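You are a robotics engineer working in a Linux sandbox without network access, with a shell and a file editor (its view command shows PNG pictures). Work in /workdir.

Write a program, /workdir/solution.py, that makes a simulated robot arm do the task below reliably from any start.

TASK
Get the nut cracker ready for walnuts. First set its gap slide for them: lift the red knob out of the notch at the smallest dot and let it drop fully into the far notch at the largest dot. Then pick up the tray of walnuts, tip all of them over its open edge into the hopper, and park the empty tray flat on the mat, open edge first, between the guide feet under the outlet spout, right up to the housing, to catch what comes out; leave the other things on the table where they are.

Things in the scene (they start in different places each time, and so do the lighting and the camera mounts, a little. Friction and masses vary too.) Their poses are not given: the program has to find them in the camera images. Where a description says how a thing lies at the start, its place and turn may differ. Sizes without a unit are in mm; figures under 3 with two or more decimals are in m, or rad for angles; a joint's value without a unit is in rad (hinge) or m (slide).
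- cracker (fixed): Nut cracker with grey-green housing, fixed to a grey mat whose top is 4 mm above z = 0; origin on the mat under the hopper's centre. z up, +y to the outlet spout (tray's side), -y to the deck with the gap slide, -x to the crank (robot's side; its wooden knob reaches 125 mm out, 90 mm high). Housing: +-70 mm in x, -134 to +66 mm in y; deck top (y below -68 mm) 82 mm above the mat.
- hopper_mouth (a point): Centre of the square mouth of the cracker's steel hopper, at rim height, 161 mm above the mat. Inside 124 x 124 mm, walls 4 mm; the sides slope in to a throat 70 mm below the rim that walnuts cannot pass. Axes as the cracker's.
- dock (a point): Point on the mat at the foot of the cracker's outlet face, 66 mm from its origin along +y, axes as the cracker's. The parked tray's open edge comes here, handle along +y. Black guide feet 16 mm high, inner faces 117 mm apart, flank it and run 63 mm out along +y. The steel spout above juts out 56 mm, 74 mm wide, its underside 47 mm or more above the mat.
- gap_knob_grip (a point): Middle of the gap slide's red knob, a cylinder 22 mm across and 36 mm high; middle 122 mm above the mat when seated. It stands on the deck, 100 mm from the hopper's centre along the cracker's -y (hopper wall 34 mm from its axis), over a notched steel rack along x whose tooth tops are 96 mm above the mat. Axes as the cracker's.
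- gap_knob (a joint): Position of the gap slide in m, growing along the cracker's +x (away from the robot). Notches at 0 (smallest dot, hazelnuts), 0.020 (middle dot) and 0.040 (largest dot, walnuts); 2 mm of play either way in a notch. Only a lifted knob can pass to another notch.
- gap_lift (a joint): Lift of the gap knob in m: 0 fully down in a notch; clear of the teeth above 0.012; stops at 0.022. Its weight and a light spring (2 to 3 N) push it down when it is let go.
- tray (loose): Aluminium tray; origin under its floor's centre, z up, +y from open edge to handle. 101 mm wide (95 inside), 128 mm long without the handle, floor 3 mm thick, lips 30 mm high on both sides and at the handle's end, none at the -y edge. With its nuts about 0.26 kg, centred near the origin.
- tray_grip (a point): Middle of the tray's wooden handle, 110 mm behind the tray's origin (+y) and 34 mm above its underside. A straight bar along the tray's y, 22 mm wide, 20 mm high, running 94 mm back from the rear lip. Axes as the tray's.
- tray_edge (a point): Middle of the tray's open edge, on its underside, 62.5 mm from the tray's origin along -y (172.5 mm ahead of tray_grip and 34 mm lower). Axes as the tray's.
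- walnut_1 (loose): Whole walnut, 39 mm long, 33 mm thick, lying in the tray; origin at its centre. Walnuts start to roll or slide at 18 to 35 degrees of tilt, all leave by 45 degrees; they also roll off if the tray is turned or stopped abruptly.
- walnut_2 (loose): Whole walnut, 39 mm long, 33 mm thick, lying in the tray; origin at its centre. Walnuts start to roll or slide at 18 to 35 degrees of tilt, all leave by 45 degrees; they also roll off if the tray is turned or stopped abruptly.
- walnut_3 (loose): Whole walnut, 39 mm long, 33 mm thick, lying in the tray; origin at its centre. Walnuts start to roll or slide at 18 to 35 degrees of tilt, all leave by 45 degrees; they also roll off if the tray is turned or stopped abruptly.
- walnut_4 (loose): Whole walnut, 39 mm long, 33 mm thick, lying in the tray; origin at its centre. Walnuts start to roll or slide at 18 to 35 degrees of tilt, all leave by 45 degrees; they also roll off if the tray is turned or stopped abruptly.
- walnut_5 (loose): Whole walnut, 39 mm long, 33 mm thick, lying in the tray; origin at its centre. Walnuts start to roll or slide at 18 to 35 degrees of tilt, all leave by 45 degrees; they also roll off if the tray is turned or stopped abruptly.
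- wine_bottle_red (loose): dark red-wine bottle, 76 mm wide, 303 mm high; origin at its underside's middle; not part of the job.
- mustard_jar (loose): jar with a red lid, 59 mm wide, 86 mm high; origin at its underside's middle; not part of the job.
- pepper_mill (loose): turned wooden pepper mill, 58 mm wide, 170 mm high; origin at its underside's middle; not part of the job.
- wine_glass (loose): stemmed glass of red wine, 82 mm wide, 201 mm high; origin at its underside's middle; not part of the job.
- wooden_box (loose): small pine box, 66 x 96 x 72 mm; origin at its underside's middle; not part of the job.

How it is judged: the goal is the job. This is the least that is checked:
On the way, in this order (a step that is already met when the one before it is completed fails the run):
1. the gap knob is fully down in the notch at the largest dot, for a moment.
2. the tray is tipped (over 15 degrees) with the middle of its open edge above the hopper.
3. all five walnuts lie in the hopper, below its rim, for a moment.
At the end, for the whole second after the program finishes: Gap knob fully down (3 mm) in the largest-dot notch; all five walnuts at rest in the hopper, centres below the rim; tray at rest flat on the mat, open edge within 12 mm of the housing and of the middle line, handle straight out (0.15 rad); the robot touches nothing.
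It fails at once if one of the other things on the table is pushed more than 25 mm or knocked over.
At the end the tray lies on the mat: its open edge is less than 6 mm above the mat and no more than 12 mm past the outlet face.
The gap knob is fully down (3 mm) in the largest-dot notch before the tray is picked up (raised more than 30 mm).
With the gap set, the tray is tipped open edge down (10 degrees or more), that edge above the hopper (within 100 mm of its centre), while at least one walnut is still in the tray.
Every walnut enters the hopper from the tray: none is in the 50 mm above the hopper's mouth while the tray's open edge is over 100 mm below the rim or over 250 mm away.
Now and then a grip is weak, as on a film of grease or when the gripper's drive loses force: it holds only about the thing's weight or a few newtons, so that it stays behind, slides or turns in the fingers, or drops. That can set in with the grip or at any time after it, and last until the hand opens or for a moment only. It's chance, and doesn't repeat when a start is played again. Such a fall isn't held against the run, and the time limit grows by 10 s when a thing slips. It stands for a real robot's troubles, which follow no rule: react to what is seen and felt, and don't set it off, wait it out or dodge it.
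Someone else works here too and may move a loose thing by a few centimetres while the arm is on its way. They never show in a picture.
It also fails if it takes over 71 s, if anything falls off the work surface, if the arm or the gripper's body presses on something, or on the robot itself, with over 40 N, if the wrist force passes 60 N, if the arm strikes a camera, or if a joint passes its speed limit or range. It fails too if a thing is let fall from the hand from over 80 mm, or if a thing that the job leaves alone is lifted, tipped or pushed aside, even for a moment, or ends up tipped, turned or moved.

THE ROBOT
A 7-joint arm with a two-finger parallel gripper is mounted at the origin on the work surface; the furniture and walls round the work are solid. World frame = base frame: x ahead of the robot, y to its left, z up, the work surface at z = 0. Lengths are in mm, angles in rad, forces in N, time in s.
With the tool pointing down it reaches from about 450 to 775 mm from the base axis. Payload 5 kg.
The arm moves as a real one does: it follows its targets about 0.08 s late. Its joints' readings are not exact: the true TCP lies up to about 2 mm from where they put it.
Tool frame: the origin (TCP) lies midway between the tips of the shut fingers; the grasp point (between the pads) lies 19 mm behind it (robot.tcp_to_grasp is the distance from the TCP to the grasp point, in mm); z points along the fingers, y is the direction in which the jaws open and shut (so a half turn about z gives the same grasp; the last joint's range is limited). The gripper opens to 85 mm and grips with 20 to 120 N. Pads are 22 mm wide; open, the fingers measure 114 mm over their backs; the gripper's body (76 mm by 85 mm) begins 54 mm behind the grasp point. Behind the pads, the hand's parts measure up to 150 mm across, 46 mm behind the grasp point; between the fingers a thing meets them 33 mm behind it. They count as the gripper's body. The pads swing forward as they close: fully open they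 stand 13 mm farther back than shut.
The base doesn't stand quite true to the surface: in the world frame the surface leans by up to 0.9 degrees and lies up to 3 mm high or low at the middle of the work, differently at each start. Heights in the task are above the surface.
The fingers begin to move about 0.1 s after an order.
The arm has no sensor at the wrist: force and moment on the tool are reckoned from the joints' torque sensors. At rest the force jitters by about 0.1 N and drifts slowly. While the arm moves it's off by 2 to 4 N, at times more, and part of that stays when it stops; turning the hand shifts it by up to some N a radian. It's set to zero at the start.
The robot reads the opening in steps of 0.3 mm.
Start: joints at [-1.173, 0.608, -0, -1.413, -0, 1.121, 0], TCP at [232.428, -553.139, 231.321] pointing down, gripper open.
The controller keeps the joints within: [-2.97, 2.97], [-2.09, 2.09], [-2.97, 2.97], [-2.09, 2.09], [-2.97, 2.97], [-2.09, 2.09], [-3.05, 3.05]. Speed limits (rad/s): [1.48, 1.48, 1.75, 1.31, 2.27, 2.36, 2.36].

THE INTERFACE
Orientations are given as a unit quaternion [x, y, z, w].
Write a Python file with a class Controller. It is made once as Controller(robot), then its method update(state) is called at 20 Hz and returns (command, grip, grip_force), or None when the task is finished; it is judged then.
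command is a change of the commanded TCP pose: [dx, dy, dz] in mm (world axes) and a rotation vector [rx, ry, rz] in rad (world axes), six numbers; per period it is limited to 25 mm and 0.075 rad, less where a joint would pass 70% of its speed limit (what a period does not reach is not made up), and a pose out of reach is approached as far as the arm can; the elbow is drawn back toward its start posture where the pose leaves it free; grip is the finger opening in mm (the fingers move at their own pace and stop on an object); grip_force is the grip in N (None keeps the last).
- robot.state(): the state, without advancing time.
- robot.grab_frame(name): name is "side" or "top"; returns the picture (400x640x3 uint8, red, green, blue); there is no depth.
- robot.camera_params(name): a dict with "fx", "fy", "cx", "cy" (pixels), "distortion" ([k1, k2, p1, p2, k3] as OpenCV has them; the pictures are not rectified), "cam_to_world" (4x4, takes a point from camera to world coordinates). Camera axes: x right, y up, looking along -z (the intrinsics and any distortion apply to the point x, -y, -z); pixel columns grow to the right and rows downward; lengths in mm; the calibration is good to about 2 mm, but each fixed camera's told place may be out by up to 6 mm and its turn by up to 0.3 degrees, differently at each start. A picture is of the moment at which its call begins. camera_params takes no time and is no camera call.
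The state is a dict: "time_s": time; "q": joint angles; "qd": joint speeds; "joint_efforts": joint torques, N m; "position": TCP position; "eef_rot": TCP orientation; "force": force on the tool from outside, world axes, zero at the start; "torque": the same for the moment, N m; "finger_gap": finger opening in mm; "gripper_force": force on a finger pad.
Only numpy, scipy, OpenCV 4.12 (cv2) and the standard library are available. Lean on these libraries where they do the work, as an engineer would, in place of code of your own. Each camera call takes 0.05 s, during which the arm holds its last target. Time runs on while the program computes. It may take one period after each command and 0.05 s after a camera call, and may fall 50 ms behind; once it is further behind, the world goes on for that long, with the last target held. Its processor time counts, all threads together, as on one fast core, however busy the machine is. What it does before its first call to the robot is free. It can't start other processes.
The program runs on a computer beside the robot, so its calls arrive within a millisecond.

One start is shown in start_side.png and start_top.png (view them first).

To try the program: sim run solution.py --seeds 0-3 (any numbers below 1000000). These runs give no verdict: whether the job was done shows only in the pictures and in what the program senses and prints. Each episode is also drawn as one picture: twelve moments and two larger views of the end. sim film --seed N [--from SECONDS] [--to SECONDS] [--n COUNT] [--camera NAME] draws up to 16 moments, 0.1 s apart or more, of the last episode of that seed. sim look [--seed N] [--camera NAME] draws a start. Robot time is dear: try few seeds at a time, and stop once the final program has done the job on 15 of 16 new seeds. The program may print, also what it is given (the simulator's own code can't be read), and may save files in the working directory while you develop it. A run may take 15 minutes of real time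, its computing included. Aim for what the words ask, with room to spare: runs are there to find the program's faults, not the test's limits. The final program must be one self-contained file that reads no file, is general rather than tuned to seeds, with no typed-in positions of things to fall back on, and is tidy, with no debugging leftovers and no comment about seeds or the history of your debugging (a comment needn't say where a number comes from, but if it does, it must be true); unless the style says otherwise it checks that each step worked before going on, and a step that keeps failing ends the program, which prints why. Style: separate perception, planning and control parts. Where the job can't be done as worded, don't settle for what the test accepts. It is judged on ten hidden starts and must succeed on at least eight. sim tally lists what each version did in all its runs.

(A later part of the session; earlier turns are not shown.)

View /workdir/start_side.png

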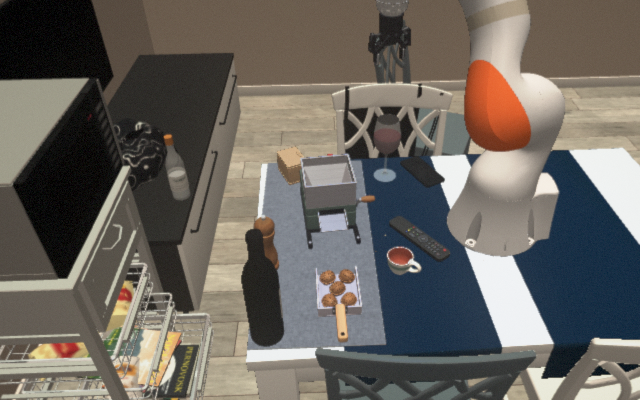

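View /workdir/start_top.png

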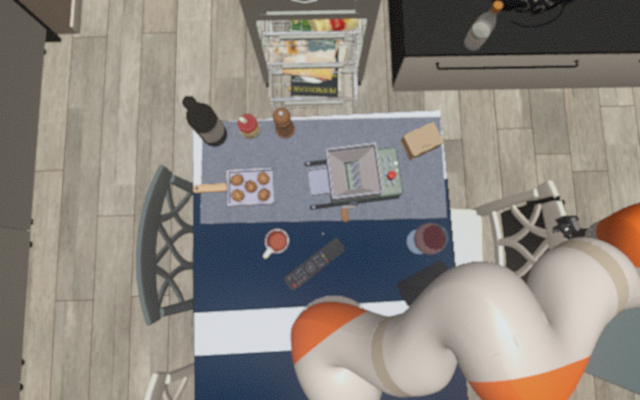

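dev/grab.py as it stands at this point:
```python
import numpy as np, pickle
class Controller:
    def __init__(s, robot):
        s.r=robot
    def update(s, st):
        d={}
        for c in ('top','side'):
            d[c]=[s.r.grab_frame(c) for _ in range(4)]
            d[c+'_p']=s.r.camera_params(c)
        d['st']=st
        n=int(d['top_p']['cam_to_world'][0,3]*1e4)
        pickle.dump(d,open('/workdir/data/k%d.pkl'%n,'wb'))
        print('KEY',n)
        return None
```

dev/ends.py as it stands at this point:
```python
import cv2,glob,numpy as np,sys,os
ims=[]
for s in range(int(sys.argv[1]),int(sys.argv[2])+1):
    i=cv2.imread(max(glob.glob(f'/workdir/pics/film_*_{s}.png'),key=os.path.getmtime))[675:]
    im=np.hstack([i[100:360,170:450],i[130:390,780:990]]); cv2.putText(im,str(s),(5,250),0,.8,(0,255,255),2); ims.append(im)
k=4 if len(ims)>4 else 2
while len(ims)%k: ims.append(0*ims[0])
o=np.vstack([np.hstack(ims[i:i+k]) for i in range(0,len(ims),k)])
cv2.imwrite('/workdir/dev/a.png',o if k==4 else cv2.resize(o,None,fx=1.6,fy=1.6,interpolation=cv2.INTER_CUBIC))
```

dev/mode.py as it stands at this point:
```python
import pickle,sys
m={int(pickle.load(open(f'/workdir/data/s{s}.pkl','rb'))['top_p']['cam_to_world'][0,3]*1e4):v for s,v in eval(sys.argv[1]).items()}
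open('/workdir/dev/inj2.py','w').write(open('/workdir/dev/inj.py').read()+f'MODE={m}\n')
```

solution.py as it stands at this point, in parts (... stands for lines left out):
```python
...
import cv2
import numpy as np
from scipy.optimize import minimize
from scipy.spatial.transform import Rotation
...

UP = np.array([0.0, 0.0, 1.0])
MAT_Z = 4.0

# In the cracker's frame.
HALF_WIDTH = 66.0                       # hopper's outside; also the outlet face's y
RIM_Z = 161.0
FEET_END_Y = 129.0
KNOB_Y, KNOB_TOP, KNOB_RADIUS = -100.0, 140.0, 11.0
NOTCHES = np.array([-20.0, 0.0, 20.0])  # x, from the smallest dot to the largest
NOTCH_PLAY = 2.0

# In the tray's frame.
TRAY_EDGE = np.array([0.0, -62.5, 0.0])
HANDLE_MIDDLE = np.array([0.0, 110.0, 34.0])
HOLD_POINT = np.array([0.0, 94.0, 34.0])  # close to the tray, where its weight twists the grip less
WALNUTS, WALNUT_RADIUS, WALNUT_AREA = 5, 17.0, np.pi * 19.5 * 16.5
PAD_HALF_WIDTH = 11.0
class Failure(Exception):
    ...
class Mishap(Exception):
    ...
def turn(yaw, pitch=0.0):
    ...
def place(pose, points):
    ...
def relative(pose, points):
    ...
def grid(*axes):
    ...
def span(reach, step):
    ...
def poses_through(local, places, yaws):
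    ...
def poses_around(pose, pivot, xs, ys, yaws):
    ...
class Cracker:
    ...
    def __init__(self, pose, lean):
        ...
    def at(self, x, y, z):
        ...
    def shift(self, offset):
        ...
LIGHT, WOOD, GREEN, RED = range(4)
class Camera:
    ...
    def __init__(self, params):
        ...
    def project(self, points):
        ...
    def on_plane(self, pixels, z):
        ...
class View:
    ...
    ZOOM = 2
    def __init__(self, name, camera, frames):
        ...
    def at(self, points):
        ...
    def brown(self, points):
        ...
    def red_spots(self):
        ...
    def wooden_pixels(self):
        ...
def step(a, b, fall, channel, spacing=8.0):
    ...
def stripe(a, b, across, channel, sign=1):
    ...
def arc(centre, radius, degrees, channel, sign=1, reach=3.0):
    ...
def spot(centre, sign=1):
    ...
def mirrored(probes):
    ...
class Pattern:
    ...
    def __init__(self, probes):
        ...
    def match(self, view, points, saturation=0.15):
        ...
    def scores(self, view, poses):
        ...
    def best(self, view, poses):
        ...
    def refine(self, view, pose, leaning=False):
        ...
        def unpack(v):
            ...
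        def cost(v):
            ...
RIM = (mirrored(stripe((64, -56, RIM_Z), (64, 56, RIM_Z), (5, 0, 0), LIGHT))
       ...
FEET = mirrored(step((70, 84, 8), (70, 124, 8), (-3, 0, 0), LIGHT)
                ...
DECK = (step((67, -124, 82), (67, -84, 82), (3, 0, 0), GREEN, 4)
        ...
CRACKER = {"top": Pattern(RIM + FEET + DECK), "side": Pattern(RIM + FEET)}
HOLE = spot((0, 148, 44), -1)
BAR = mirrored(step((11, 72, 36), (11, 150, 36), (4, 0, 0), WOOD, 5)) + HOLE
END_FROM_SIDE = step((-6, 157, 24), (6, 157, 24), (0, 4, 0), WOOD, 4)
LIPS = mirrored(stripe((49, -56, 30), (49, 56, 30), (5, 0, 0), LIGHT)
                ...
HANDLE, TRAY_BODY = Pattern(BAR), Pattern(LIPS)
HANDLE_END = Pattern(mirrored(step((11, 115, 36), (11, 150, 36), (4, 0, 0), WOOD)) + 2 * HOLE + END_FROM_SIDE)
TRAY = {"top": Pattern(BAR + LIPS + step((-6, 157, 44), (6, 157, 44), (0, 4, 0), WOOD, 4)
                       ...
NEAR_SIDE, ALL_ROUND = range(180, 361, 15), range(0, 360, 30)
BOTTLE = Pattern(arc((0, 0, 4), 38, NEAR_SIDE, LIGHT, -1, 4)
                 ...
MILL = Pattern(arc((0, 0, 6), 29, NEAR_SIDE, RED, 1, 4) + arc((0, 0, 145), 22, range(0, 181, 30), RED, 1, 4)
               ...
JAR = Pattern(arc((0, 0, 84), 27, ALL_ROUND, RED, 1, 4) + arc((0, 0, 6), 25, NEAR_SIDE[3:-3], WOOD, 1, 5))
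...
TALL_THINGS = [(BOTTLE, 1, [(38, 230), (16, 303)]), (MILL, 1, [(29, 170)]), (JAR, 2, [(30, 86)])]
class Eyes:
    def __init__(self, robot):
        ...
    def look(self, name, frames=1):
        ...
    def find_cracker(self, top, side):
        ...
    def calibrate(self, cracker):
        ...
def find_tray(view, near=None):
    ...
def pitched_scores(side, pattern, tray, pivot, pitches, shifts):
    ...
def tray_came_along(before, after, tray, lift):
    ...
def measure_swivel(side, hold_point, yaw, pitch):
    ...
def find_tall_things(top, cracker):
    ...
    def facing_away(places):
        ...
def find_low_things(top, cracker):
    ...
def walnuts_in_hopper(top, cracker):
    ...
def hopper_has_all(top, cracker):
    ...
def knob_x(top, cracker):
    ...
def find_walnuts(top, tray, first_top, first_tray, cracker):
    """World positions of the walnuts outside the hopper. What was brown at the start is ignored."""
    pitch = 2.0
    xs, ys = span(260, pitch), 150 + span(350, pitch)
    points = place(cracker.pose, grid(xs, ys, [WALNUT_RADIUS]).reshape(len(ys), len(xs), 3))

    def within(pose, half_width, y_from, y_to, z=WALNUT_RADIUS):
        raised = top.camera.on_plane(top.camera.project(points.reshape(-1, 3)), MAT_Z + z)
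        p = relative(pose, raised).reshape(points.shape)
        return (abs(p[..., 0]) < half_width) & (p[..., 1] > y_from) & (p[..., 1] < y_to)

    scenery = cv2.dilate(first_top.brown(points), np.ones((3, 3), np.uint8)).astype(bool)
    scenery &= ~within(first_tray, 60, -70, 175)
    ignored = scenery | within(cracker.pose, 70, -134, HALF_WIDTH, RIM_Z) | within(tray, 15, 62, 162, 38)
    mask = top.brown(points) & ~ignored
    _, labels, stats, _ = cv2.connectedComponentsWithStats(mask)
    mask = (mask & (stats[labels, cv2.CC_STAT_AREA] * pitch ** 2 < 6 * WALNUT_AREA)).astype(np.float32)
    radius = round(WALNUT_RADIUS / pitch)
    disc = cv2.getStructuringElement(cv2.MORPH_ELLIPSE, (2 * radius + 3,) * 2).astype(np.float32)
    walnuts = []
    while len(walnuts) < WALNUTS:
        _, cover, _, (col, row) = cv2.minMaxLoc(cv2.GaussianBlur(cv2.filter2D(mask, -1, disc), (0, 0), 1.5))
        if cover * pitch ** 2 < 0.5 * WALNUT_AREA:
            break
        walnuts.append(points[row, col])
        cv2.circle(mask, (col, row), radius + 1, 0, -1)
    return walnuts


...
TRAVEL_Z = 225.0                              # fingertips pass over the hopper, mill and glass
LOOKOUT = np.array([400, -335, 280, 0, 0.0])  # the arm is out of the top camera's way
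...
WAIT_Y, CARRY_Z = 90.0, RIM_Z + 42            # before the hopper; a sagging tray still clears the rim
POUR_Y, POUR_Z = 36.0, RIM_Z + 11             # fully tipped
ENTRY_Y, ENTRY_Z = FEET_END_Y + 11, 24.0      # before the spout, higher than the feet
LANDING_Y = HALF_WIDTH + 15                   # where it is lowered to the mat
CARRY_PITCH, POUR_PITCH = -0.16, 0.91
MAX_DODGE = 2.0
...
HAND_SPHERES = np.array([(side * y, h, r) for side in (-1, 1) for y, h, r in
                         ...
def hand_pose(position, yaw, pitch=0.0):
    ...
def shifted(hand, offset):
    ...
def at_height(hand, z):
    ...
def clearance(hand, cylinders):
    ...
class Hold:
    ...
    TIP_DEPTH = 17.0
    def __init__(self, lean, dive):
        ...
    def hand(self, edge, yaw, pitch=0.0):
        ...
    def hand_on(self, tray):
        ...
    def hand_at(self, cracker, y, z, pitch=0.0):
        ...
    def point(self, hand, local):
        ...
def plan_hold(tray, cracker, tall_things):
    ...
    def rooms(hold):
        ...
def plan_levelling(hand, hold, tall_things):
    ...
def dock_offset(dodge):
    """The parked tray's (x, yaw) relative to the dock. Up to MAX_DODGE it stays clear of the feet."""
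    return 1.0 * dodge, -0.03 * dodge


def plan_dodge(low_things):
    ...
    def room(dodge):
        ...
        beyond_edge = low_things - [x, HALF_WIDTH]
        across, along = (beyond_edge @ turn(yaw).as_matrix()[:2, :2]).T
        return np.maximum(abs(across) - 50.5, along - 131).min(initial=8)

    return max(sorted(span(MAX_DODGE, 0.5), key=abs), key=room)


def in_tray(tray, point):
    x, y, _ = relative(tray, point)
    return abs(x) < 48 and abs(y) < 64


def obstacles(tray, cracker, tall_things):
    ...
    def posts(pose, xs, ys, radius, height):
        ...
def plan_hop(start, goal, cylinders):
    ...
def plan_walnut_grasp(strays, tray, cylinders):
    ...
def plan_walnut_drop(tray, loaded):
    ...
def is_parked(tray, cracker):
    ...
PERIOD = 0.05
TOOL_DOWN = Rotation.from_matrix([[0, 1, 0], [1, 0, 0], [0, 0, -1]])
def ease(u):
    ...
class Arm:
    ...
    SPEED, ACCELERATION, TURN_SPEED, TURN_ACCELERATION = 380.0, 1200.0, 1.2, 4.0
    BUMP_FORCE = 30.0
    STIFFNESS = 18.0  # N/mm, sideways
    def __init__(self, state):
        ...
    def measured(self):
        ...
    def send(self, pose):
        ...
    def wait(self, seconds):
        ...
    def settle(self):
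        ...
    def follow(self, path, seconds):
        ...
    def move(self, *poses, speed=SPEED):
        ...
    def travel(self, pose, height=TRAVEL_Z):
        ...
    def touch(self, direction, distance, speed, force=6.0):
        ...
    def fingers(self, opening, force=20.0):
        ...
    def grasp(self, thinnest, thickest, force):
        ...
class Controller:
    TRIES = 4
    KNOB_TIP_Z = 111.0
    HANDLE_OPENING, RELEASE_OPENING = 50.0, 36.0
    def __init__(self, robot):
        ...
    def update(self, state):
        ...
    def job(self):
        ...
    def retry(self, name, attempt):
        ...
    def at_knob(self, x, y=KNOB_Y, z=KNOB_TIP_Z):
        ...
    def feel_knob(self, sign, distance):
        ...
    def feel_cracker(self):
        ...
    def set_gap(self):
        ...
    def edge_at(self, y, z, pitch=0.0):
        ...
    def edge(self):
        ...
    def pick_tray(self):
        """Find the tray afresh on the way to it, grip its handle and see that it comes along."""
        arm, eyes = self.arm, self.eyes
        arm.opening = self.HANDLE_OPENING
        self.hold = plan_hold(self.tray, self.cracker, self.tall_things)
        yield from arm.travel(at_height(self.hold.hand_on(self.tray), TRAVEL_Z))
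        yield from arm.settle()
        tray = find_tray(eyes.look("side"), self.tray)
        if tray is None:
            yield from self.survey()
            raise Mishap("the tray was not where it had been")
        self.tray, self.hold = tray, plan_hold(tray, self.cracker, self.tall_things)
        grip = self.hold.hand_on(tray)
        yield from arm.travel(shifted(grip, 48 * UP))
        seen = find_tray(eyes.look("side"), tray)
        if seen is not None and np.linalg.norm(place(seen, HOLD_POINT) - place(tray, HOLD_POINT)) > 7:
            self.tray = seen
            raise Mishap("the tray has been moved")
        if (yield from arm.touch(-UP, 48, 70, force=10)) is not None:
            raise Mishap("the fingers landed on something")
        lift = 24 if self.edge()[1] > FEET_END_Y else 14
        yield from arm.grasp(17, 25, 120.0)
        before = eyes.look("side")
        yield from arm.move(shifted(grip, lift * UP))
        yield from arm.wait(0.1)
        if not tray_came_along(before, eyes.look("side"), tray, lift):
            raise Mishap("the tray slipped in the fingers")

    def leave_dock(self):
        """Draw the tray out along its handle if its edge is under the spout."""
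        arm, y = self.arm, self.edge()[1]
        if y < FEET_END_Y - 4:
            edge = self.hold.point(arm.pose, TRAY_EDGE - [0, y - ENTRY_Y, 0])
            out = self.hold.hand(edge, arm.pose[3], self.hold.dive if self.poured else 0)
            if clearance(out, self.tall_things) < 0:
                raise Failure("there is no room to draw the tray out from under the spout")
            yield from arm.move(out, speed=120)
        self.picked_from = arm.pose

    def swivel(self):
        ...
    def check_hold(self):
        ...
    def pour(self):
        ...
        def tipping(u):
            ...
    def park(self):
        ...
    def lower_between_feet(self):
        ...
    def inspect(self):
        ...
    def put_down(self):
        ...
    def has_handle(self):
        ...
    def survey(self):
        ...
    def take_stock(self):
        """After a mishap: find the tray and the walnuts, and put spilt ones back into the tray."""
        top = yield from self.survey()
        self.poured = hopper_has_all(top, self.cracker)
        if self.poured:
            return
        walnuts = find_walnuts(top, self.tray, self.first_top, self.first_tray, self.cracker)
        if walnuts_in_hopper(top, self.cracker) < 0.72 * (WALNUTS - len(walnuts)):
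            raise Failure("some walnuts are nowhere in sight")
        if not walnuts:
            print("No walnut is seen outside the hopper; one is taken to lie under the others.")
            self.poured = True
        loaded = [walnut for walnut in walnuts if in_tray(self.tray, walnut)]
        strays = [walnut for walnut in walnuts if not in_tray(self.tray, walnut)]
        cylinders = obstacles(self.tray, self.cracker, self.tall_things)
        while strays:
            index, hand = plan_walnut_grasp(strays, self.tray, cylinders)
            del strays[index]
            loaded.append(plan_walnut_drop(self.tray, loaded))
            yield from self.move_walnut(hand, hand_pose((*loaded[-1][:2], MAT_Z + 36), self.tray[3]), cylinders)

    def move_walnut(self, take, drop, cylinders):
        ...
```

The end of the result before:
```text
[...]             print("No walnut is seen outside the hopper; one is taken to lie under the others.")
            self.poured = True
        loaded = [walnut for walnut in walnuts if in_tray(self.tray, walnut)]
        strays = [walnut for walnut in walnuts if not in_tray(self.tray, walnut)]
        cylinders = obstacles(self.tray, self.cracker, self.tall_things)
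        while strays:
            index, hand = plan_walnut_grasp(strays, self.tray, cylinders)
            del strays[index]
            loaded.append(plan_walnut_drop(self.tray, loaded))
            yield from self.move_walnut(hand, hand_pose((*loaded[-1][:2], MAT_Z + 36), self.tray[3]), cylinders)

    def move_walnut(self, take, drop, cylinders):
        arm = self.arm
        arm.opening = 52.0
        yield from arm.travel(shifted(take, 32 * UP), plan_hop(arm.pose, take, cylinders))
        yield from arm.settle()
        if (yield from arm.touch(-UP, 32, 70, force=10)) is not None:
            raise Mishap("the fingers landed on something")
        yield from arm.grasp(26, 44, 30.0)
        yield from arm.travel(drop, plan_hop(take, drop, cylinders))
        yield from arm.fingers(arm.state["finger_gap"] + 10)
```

```bash
cd /workdir; python3 - <<'E'
t=open('solution.py').read()
def rep(a,b):
    global t
    assert t.count(a)==1,a
    t=t.replace(a,b)
rep('''            yield from self.survey()
            raise Mishap("the tray was not where it had been")
''','''            yield from self.survey()
            tray = self.tray
''')
rep("lift = 24 if self.edge()[1] > FEET_END_Y else 14","lift = 14 if depth_under_spout(tray, self.cracker) else 24")
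rep('''        arm, y = self.arm, self.edge()[1]
        if y < FEET_END_Y - 4:
            edge = self.hold.point(arm.pose, TRAY_EDGE - [0, y - ENTRY_Y, 0])
''','''        arm, depth = self.arm, depth_under_spout(self.tray, self.cracker)
        if depth:
            edge = self.hold.point(arm.pose, TRAY_EDGE + [0, depth + 10, 0])
''')
rep('''def in_tray(''','''def depth_under_spout(tray, cracker):
    """How far the tray's open edge reaches under the spout, which is taken 5 mm larger; 0 if not."""
    edge = relative(cracker.pose, place(tray, TRAY_EDGE + grid(span(50, 5), [0], [0])))
    return (SPOUT_END_Y + 5 - edge[abs(edge[:, 0]) < SPOUT_HALF_WIDTH + 5, 1]).max(initial=0)


def in_tray(''')
rep("FEET_END_Y = 129.0\n","FEET_END_Y = 129.0\nSPOUT_END_Y, SPOUT_HALF_WIDTH = 122.0, 37.0\n")
rep("return 1.0 * dodge,","return dodge,")
rep('''    pitch = 2.0
    xs, ys = span(260, pitch), 150 + span(350, pitch)''','''    cell = 2.0
    xs, ys = span(260, cell), 150 + span(350, cell)''')
t=t.replace("* pitch ** 2","* cell ** 2").replace("WALNUT_RADIUS / pitch","WALNUT_RADIUS / cell")
rep('''    """World positions of the walnuts outside the hopper. What was brown at the start is ignored."""''','''    """World positions of the walnuts outside the hopper. The first picture tells the brown scenery."""''')
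open('solution.py','w').write(t)
E
awk 'length>120{print FILENAME": "FNR}' solution.py; md5sum solution.py
cat > dev/moved.py <<'E'
import cv2,glob,numpy as np,sys,os
ims=[]
for s in range(int(sys.argv[1]),int(sys.argv[2])+1):
    i=cv2.imread(max(glob.glob(f'/workdir/pics/film_*_{s}.png'),key=os.path.getmtime))
    d=np.clip(cv2.absdiff(i[:225,:300],i[450:675,900:1200]).astype(int)*3,0,255).astype(np.uint8)[55:205,90:230]
    d=cv2.resize(d,None,fx=2.5,fy=2.5); cv2.putText(d,str(s),(5,25),0,.8,(0,255,255),2); ims.append(d)
cv2.imwrite('/workdir/dev/b.png',np.vstack([np.hstack(ims[i:i+4]) for i in range(0,len(ims),4)]))
E
sed -i 's/k=4 if len(ims)>4 else 2/k=3 if len(ims)>4 else 2/; s/o if k==4 else cv2.resize(o,None,fx=1.6,fy=1.6/cv2.resize(o,None,fx=1.33,fy=1.33/' dev/ends.py
sim run solution.py --seeds 200-207 | grep -v drawn; python3 dev/ends.py 200 207; python3 dev/moved.py 200 207
```

View /workdir/dev/a.png

View /workdir/dev/b.png

```text
011bcabde51fc5edf37d32315c05ee92  solution.py
seed 200: ran (15.48 s, 0.13 s of it while the program computed)
  peaks (forces smoothed over 0.04 s; joint_speed as a share of its limit): {'wrist_N': 19.68, 'joint_speed': 0.31}
  printed:
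    Stopped: the other things leave no room for the hand.
seed 201: ran (35.41 s, 0.41 s of it while the program computed)
  peaks (forces smoothed over 0.04 s; joint_speed as a share of its limit): {'wrist_N': 14.4, 'joint_speed': 0.51}
  printed:
    Done: the gap is set, the walnuts are in the hopper and the tray is parked.
seed 202: ran (35.49 s, 0.34 s of it while the program computed)
  peaks (forces smoothed over 0.04 s; joint_speed as a share of its limit): {'wrist_N': 15.03, 'joint_speed': 0.5}
  printed:
    Done: the gap is set, the walnuts are in the hopper and the tray is parked.
seed 203: ran (34.41 s, 0.36 s of it while the program computed)
  peaks (forces smoothed over 0.04 s; joint_speed as a share of its limit): {'wrist_N': 14.63, 'joint_speed': 0.53}
  printed:
    Done: the gap is set, the walnuts are in the hopper and the tray is parked.
seed 204: ran (35.86 s, 0.36 s of it while the program computed)
  peaks (forces smoothed over 0.04 s; joint_speed as a share of its limit): {'wrist_N': 11.82, 'joint_speed': 0.52}
  printed:
    Done: the gap is set, the walnuts are in the hopper and the tray is parked.
seed 205: ran (35.63 s, 0.33 s of it while the program computed)
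  peaks (forces smoothed over 0.04 s; joint_speed as a share of its limit): {'wrist_N': 16.42, 'joint_speed': 0.58}
  printed:
    Done: the gap is set, the walnuts are in the hopper and the tray is parked.
seed 206: ran (35.25 s, 0.35 s of it while the program computed)
  peaks (forces smoothed over 0.04 s; joint_speed as a share of its limit): {'wrist_N': 17.4, 'joint_speed': 0.51}
  printed:
    Done: the gap is set, the walnuts are in the hopper and the tray is parked.
seed 207: ran (35.29 s, 0.39 s of it while the program computed)
  peaks (forces smoothed over 0.04 s; joint_speed as a share of its limit): {'wrist_N': 20.26, 'joint_speed': 0.58}
  printed:
    Done: the gap is set, the walnuts are in the hopper and the tray is parked.
8 run
```

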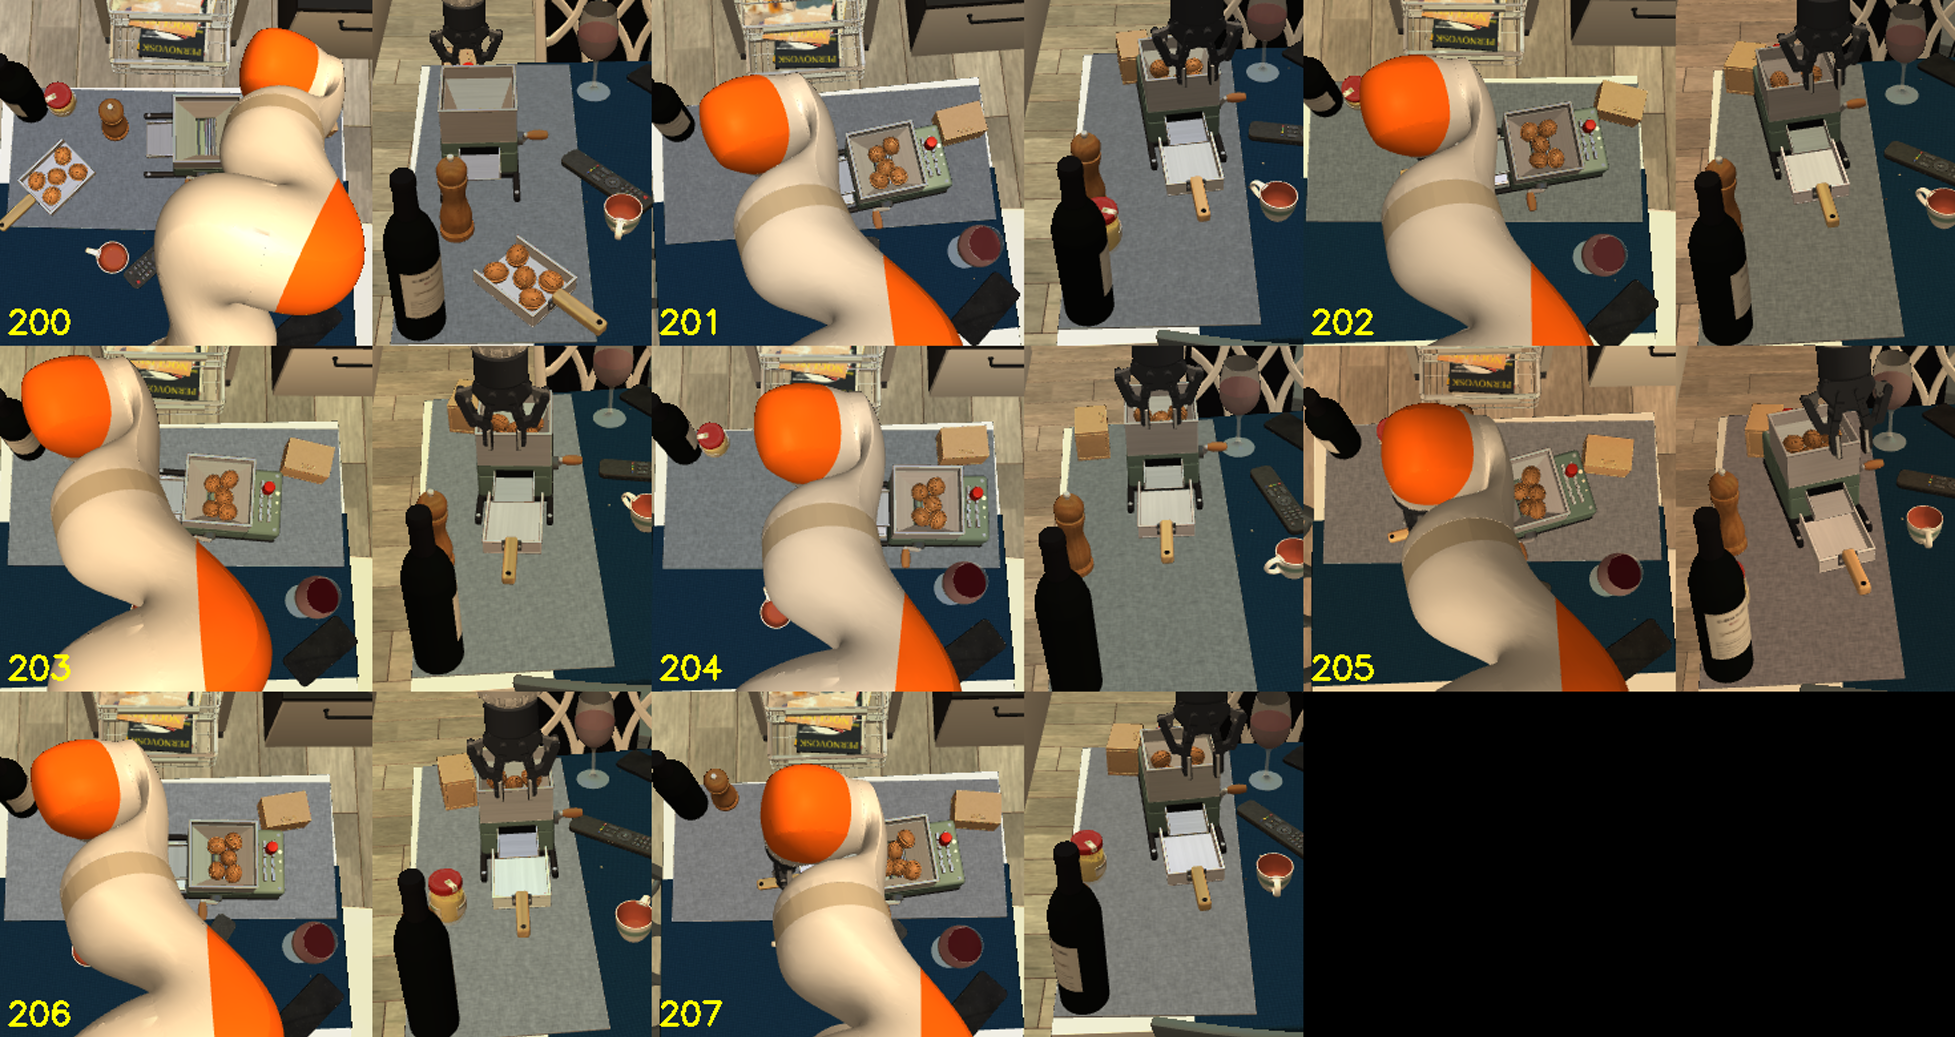

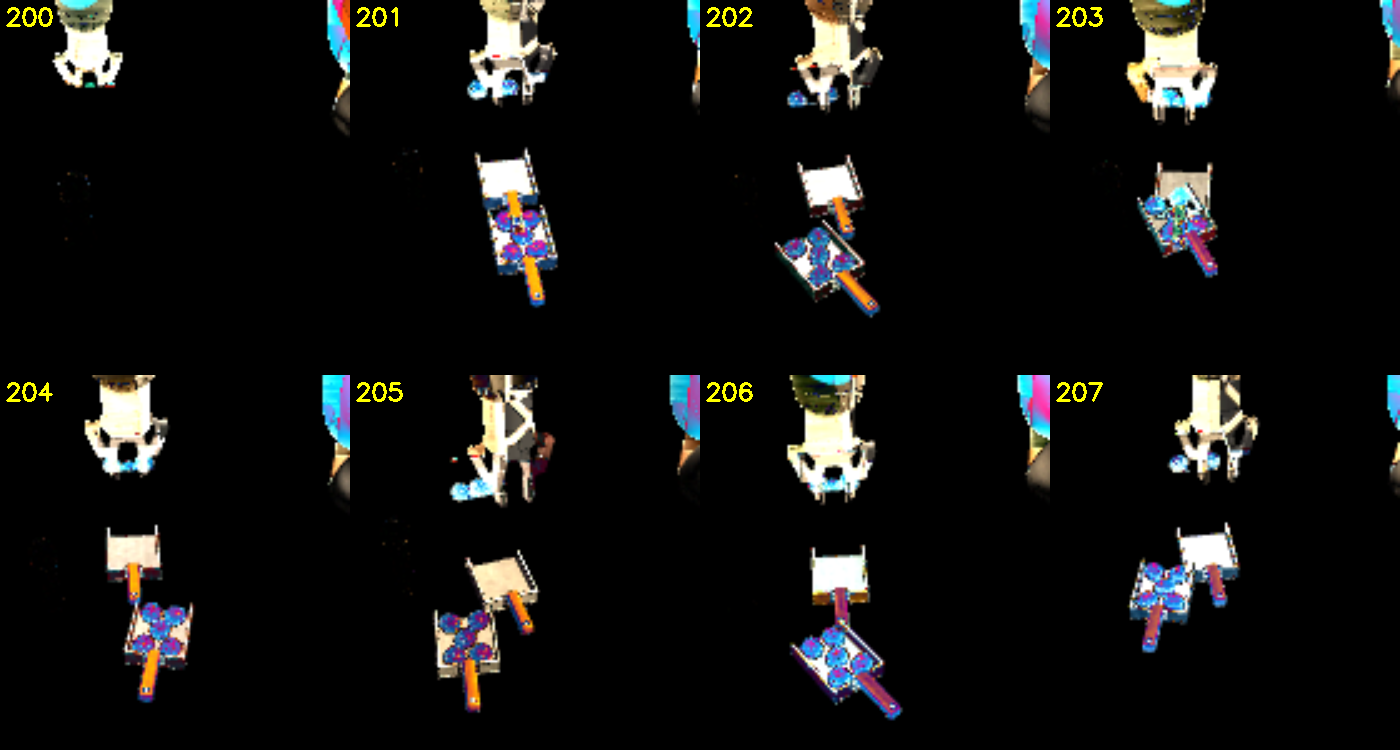

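```bash
cd /workdir; sim run dev/grab.py --seeds 200 > dev/log; mv data/k$(grep -o 'KEY [0-9]*' dev/log | cut -c5-).pkl data/s200.pkl; cat > dev/t7.py <<'E'
import sys,pickle; sys.path.insert(0,'.')
from solution import *
np.set_printoptions(precision=2,suppress=True,linewidth=200)
for s in list(range(20))+[200]:
    d=pickle.load(open(f'data/s{s}.pkl','rb'))
    class Rb:
        def camera_params(s,n): return d[n+'_p']
        def grab_frame(s,n): return d[n][0]
    E=Eyes(Rb()); T=E.look('top');S=E.look('side')
    c=E.find_cracker(T,S); E.calibrate(c); tall=np.array(find_tall_things(T,c)); t=find_tray(T)
    print(s,c.pose,'mill',tall[2,:2].round(),relative(c.pose,np.r_[tall[2,:2],0])[:2].round(),'rel tray',relative(t,np.r_[tall[2,:2],0])[:2].round())
X,Y=np.meshgrid(np.arange(-150,150,.5),np.arange(-20,420,.5))
ims=[cv2.remap(V.rgb,V.camera.project(place(c.pose,np.stack([X,Y,0*X],-1))).astype(np.float32),None,cv2.INTER_CUBIC)[...,::-1].clip(0,255).astype(np.uint8).copy() for V in (T,S)]
for im in ims:
    cv2.polylines(im,[((np.array([(-50.5,66),(50.5,66),(50.5,194),(11,194),(11,286),(-11,286),(-11,194),(-50.5,194)])+[150,20])*2).astype(np.int32)],True,(0,0,255))
    m=relative(c.pose,np.r_[tall[2,:2],0]); cv2.circle(im,(int((m[0]+150)*2),int((m[1]+20)*2)),58,(0,255,0))
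cv2.imwrite('dev/a.png',np.hstack(ims))
E
python3 dev/t7.py; for s in $(seq 300 347); do sim look --seed $s --camera top >/dev/null; done; ls pics/look* | head -3; python3 - <<'E'
import cv2,glob,numpy as np
ims=[]
for s in range(300,348):
    im=cv2.imread(glob.glob(f'/workdir/pics/look*{s}*.png')[0])[85:245,170:470].copy(); cv2.putText(im,str(s),(230,150),0,.6,(0,255,255),2); ims.append(im)
cv2.imwrite('/workdir/dev/b.png',np.vstack([np.hstack(ims[i:i+6]) for i in range(0,48,6)]))
E
```

View /workdir/dev/a.png

View /workdir/dev/b.png

```text
0 [ 490.11 -114.75    4.     -0.09] mill [613. 250.] [ 89. 374.] rel tray [116. -85.]
1 [464.83 -41.65   4.     0.28] mill [606. 261.] [221. 250.] rel tray [115. -47.]
2 [470.04 -44.08   4.    -0.07] mill [620. 136.] [138. 190.] rel tray [148.  40.]
3 [ 435.84 -108.79    4.      0.13] mill [609. 106.] [200. 191.] rel tray [ 135. -190.]
4 [460.25 -39.43   4.    -0.06] mill [614. 138.] [142. 187.] rel tray [178. -58.]
5 [ 458.71 -142.58    4.      0.01] mill [473. 313.] [ 20. 455.] rel tray [-142.  119.]
6 [431.82 -43.07   4.     0.08] mill [607. 265.] [201. 292.] rel tray [162.  -2.]
7 [481.72 -61.61   4.    -0.01] mill [604. 259.] [119. 322.] rel tray [177.  32.]
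8 [452.63 -84.77   4.     0.22] mill [609. 104.] [193. 151.] rel tray [143. -40.]
9 [ 455.23 -137.09    4.     -0.09] mill [611. 243.] [122. 393.] rel tray [167.  70.]
10 [447.64 -65.01   4.     0.19] mill [617. 134.] [205. 163.] rel tray [ -21. -191.]
11 [ 456.18 -149.3     4.     -0.08] mill [616. 114.] [138. 275.] rel tray [137. -81.]
12 [444.28 -89.36   4.    -0.03] mill [613. 158.] [160. 253.] rel tray [ 169. -127.]
13 [443.86 -10.41   4.     0.01] mill [607. 253.] [165. 262.] rel tray [119.  67.]
14 [444.49  30.29   4.     0.22] mill [613. 119.] [184.  49.] rel tray [  59. -198.]
15 [463.84  29.73   4.    -0.08] mill [601. 242.] [119. 223.] rel tray [116. -28.]
16 [464.75  -6.16   4.    -0.03] mill [576. 203.] [104. 213.] rel tray [152.  10.]
17 [ 448.85 -165.67    4.      0.05] mill [601. 267.] [175. 424.] rel tray [124. 129.]
18 [ 450.93 -138.88    4.     -0.07] mill [607. 246.] [127. 396.] rel tray [170. 120.]
19 [486.12 -60.     4.    -0.08] mill [610. 255.] [ 99. 324.] rel tray [162.  65.]
200 [518.05 -39.81   4.     0.02] mill [554. 153.] [ 41. 192.] rel tray [  -7. -164.]
pics/look_1.png
pics/look_10.png
pics/look_11.png
Traceback (most recent call last):
  File "<stdin>", line 4, in <module>
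IndexError: list index out of range
```

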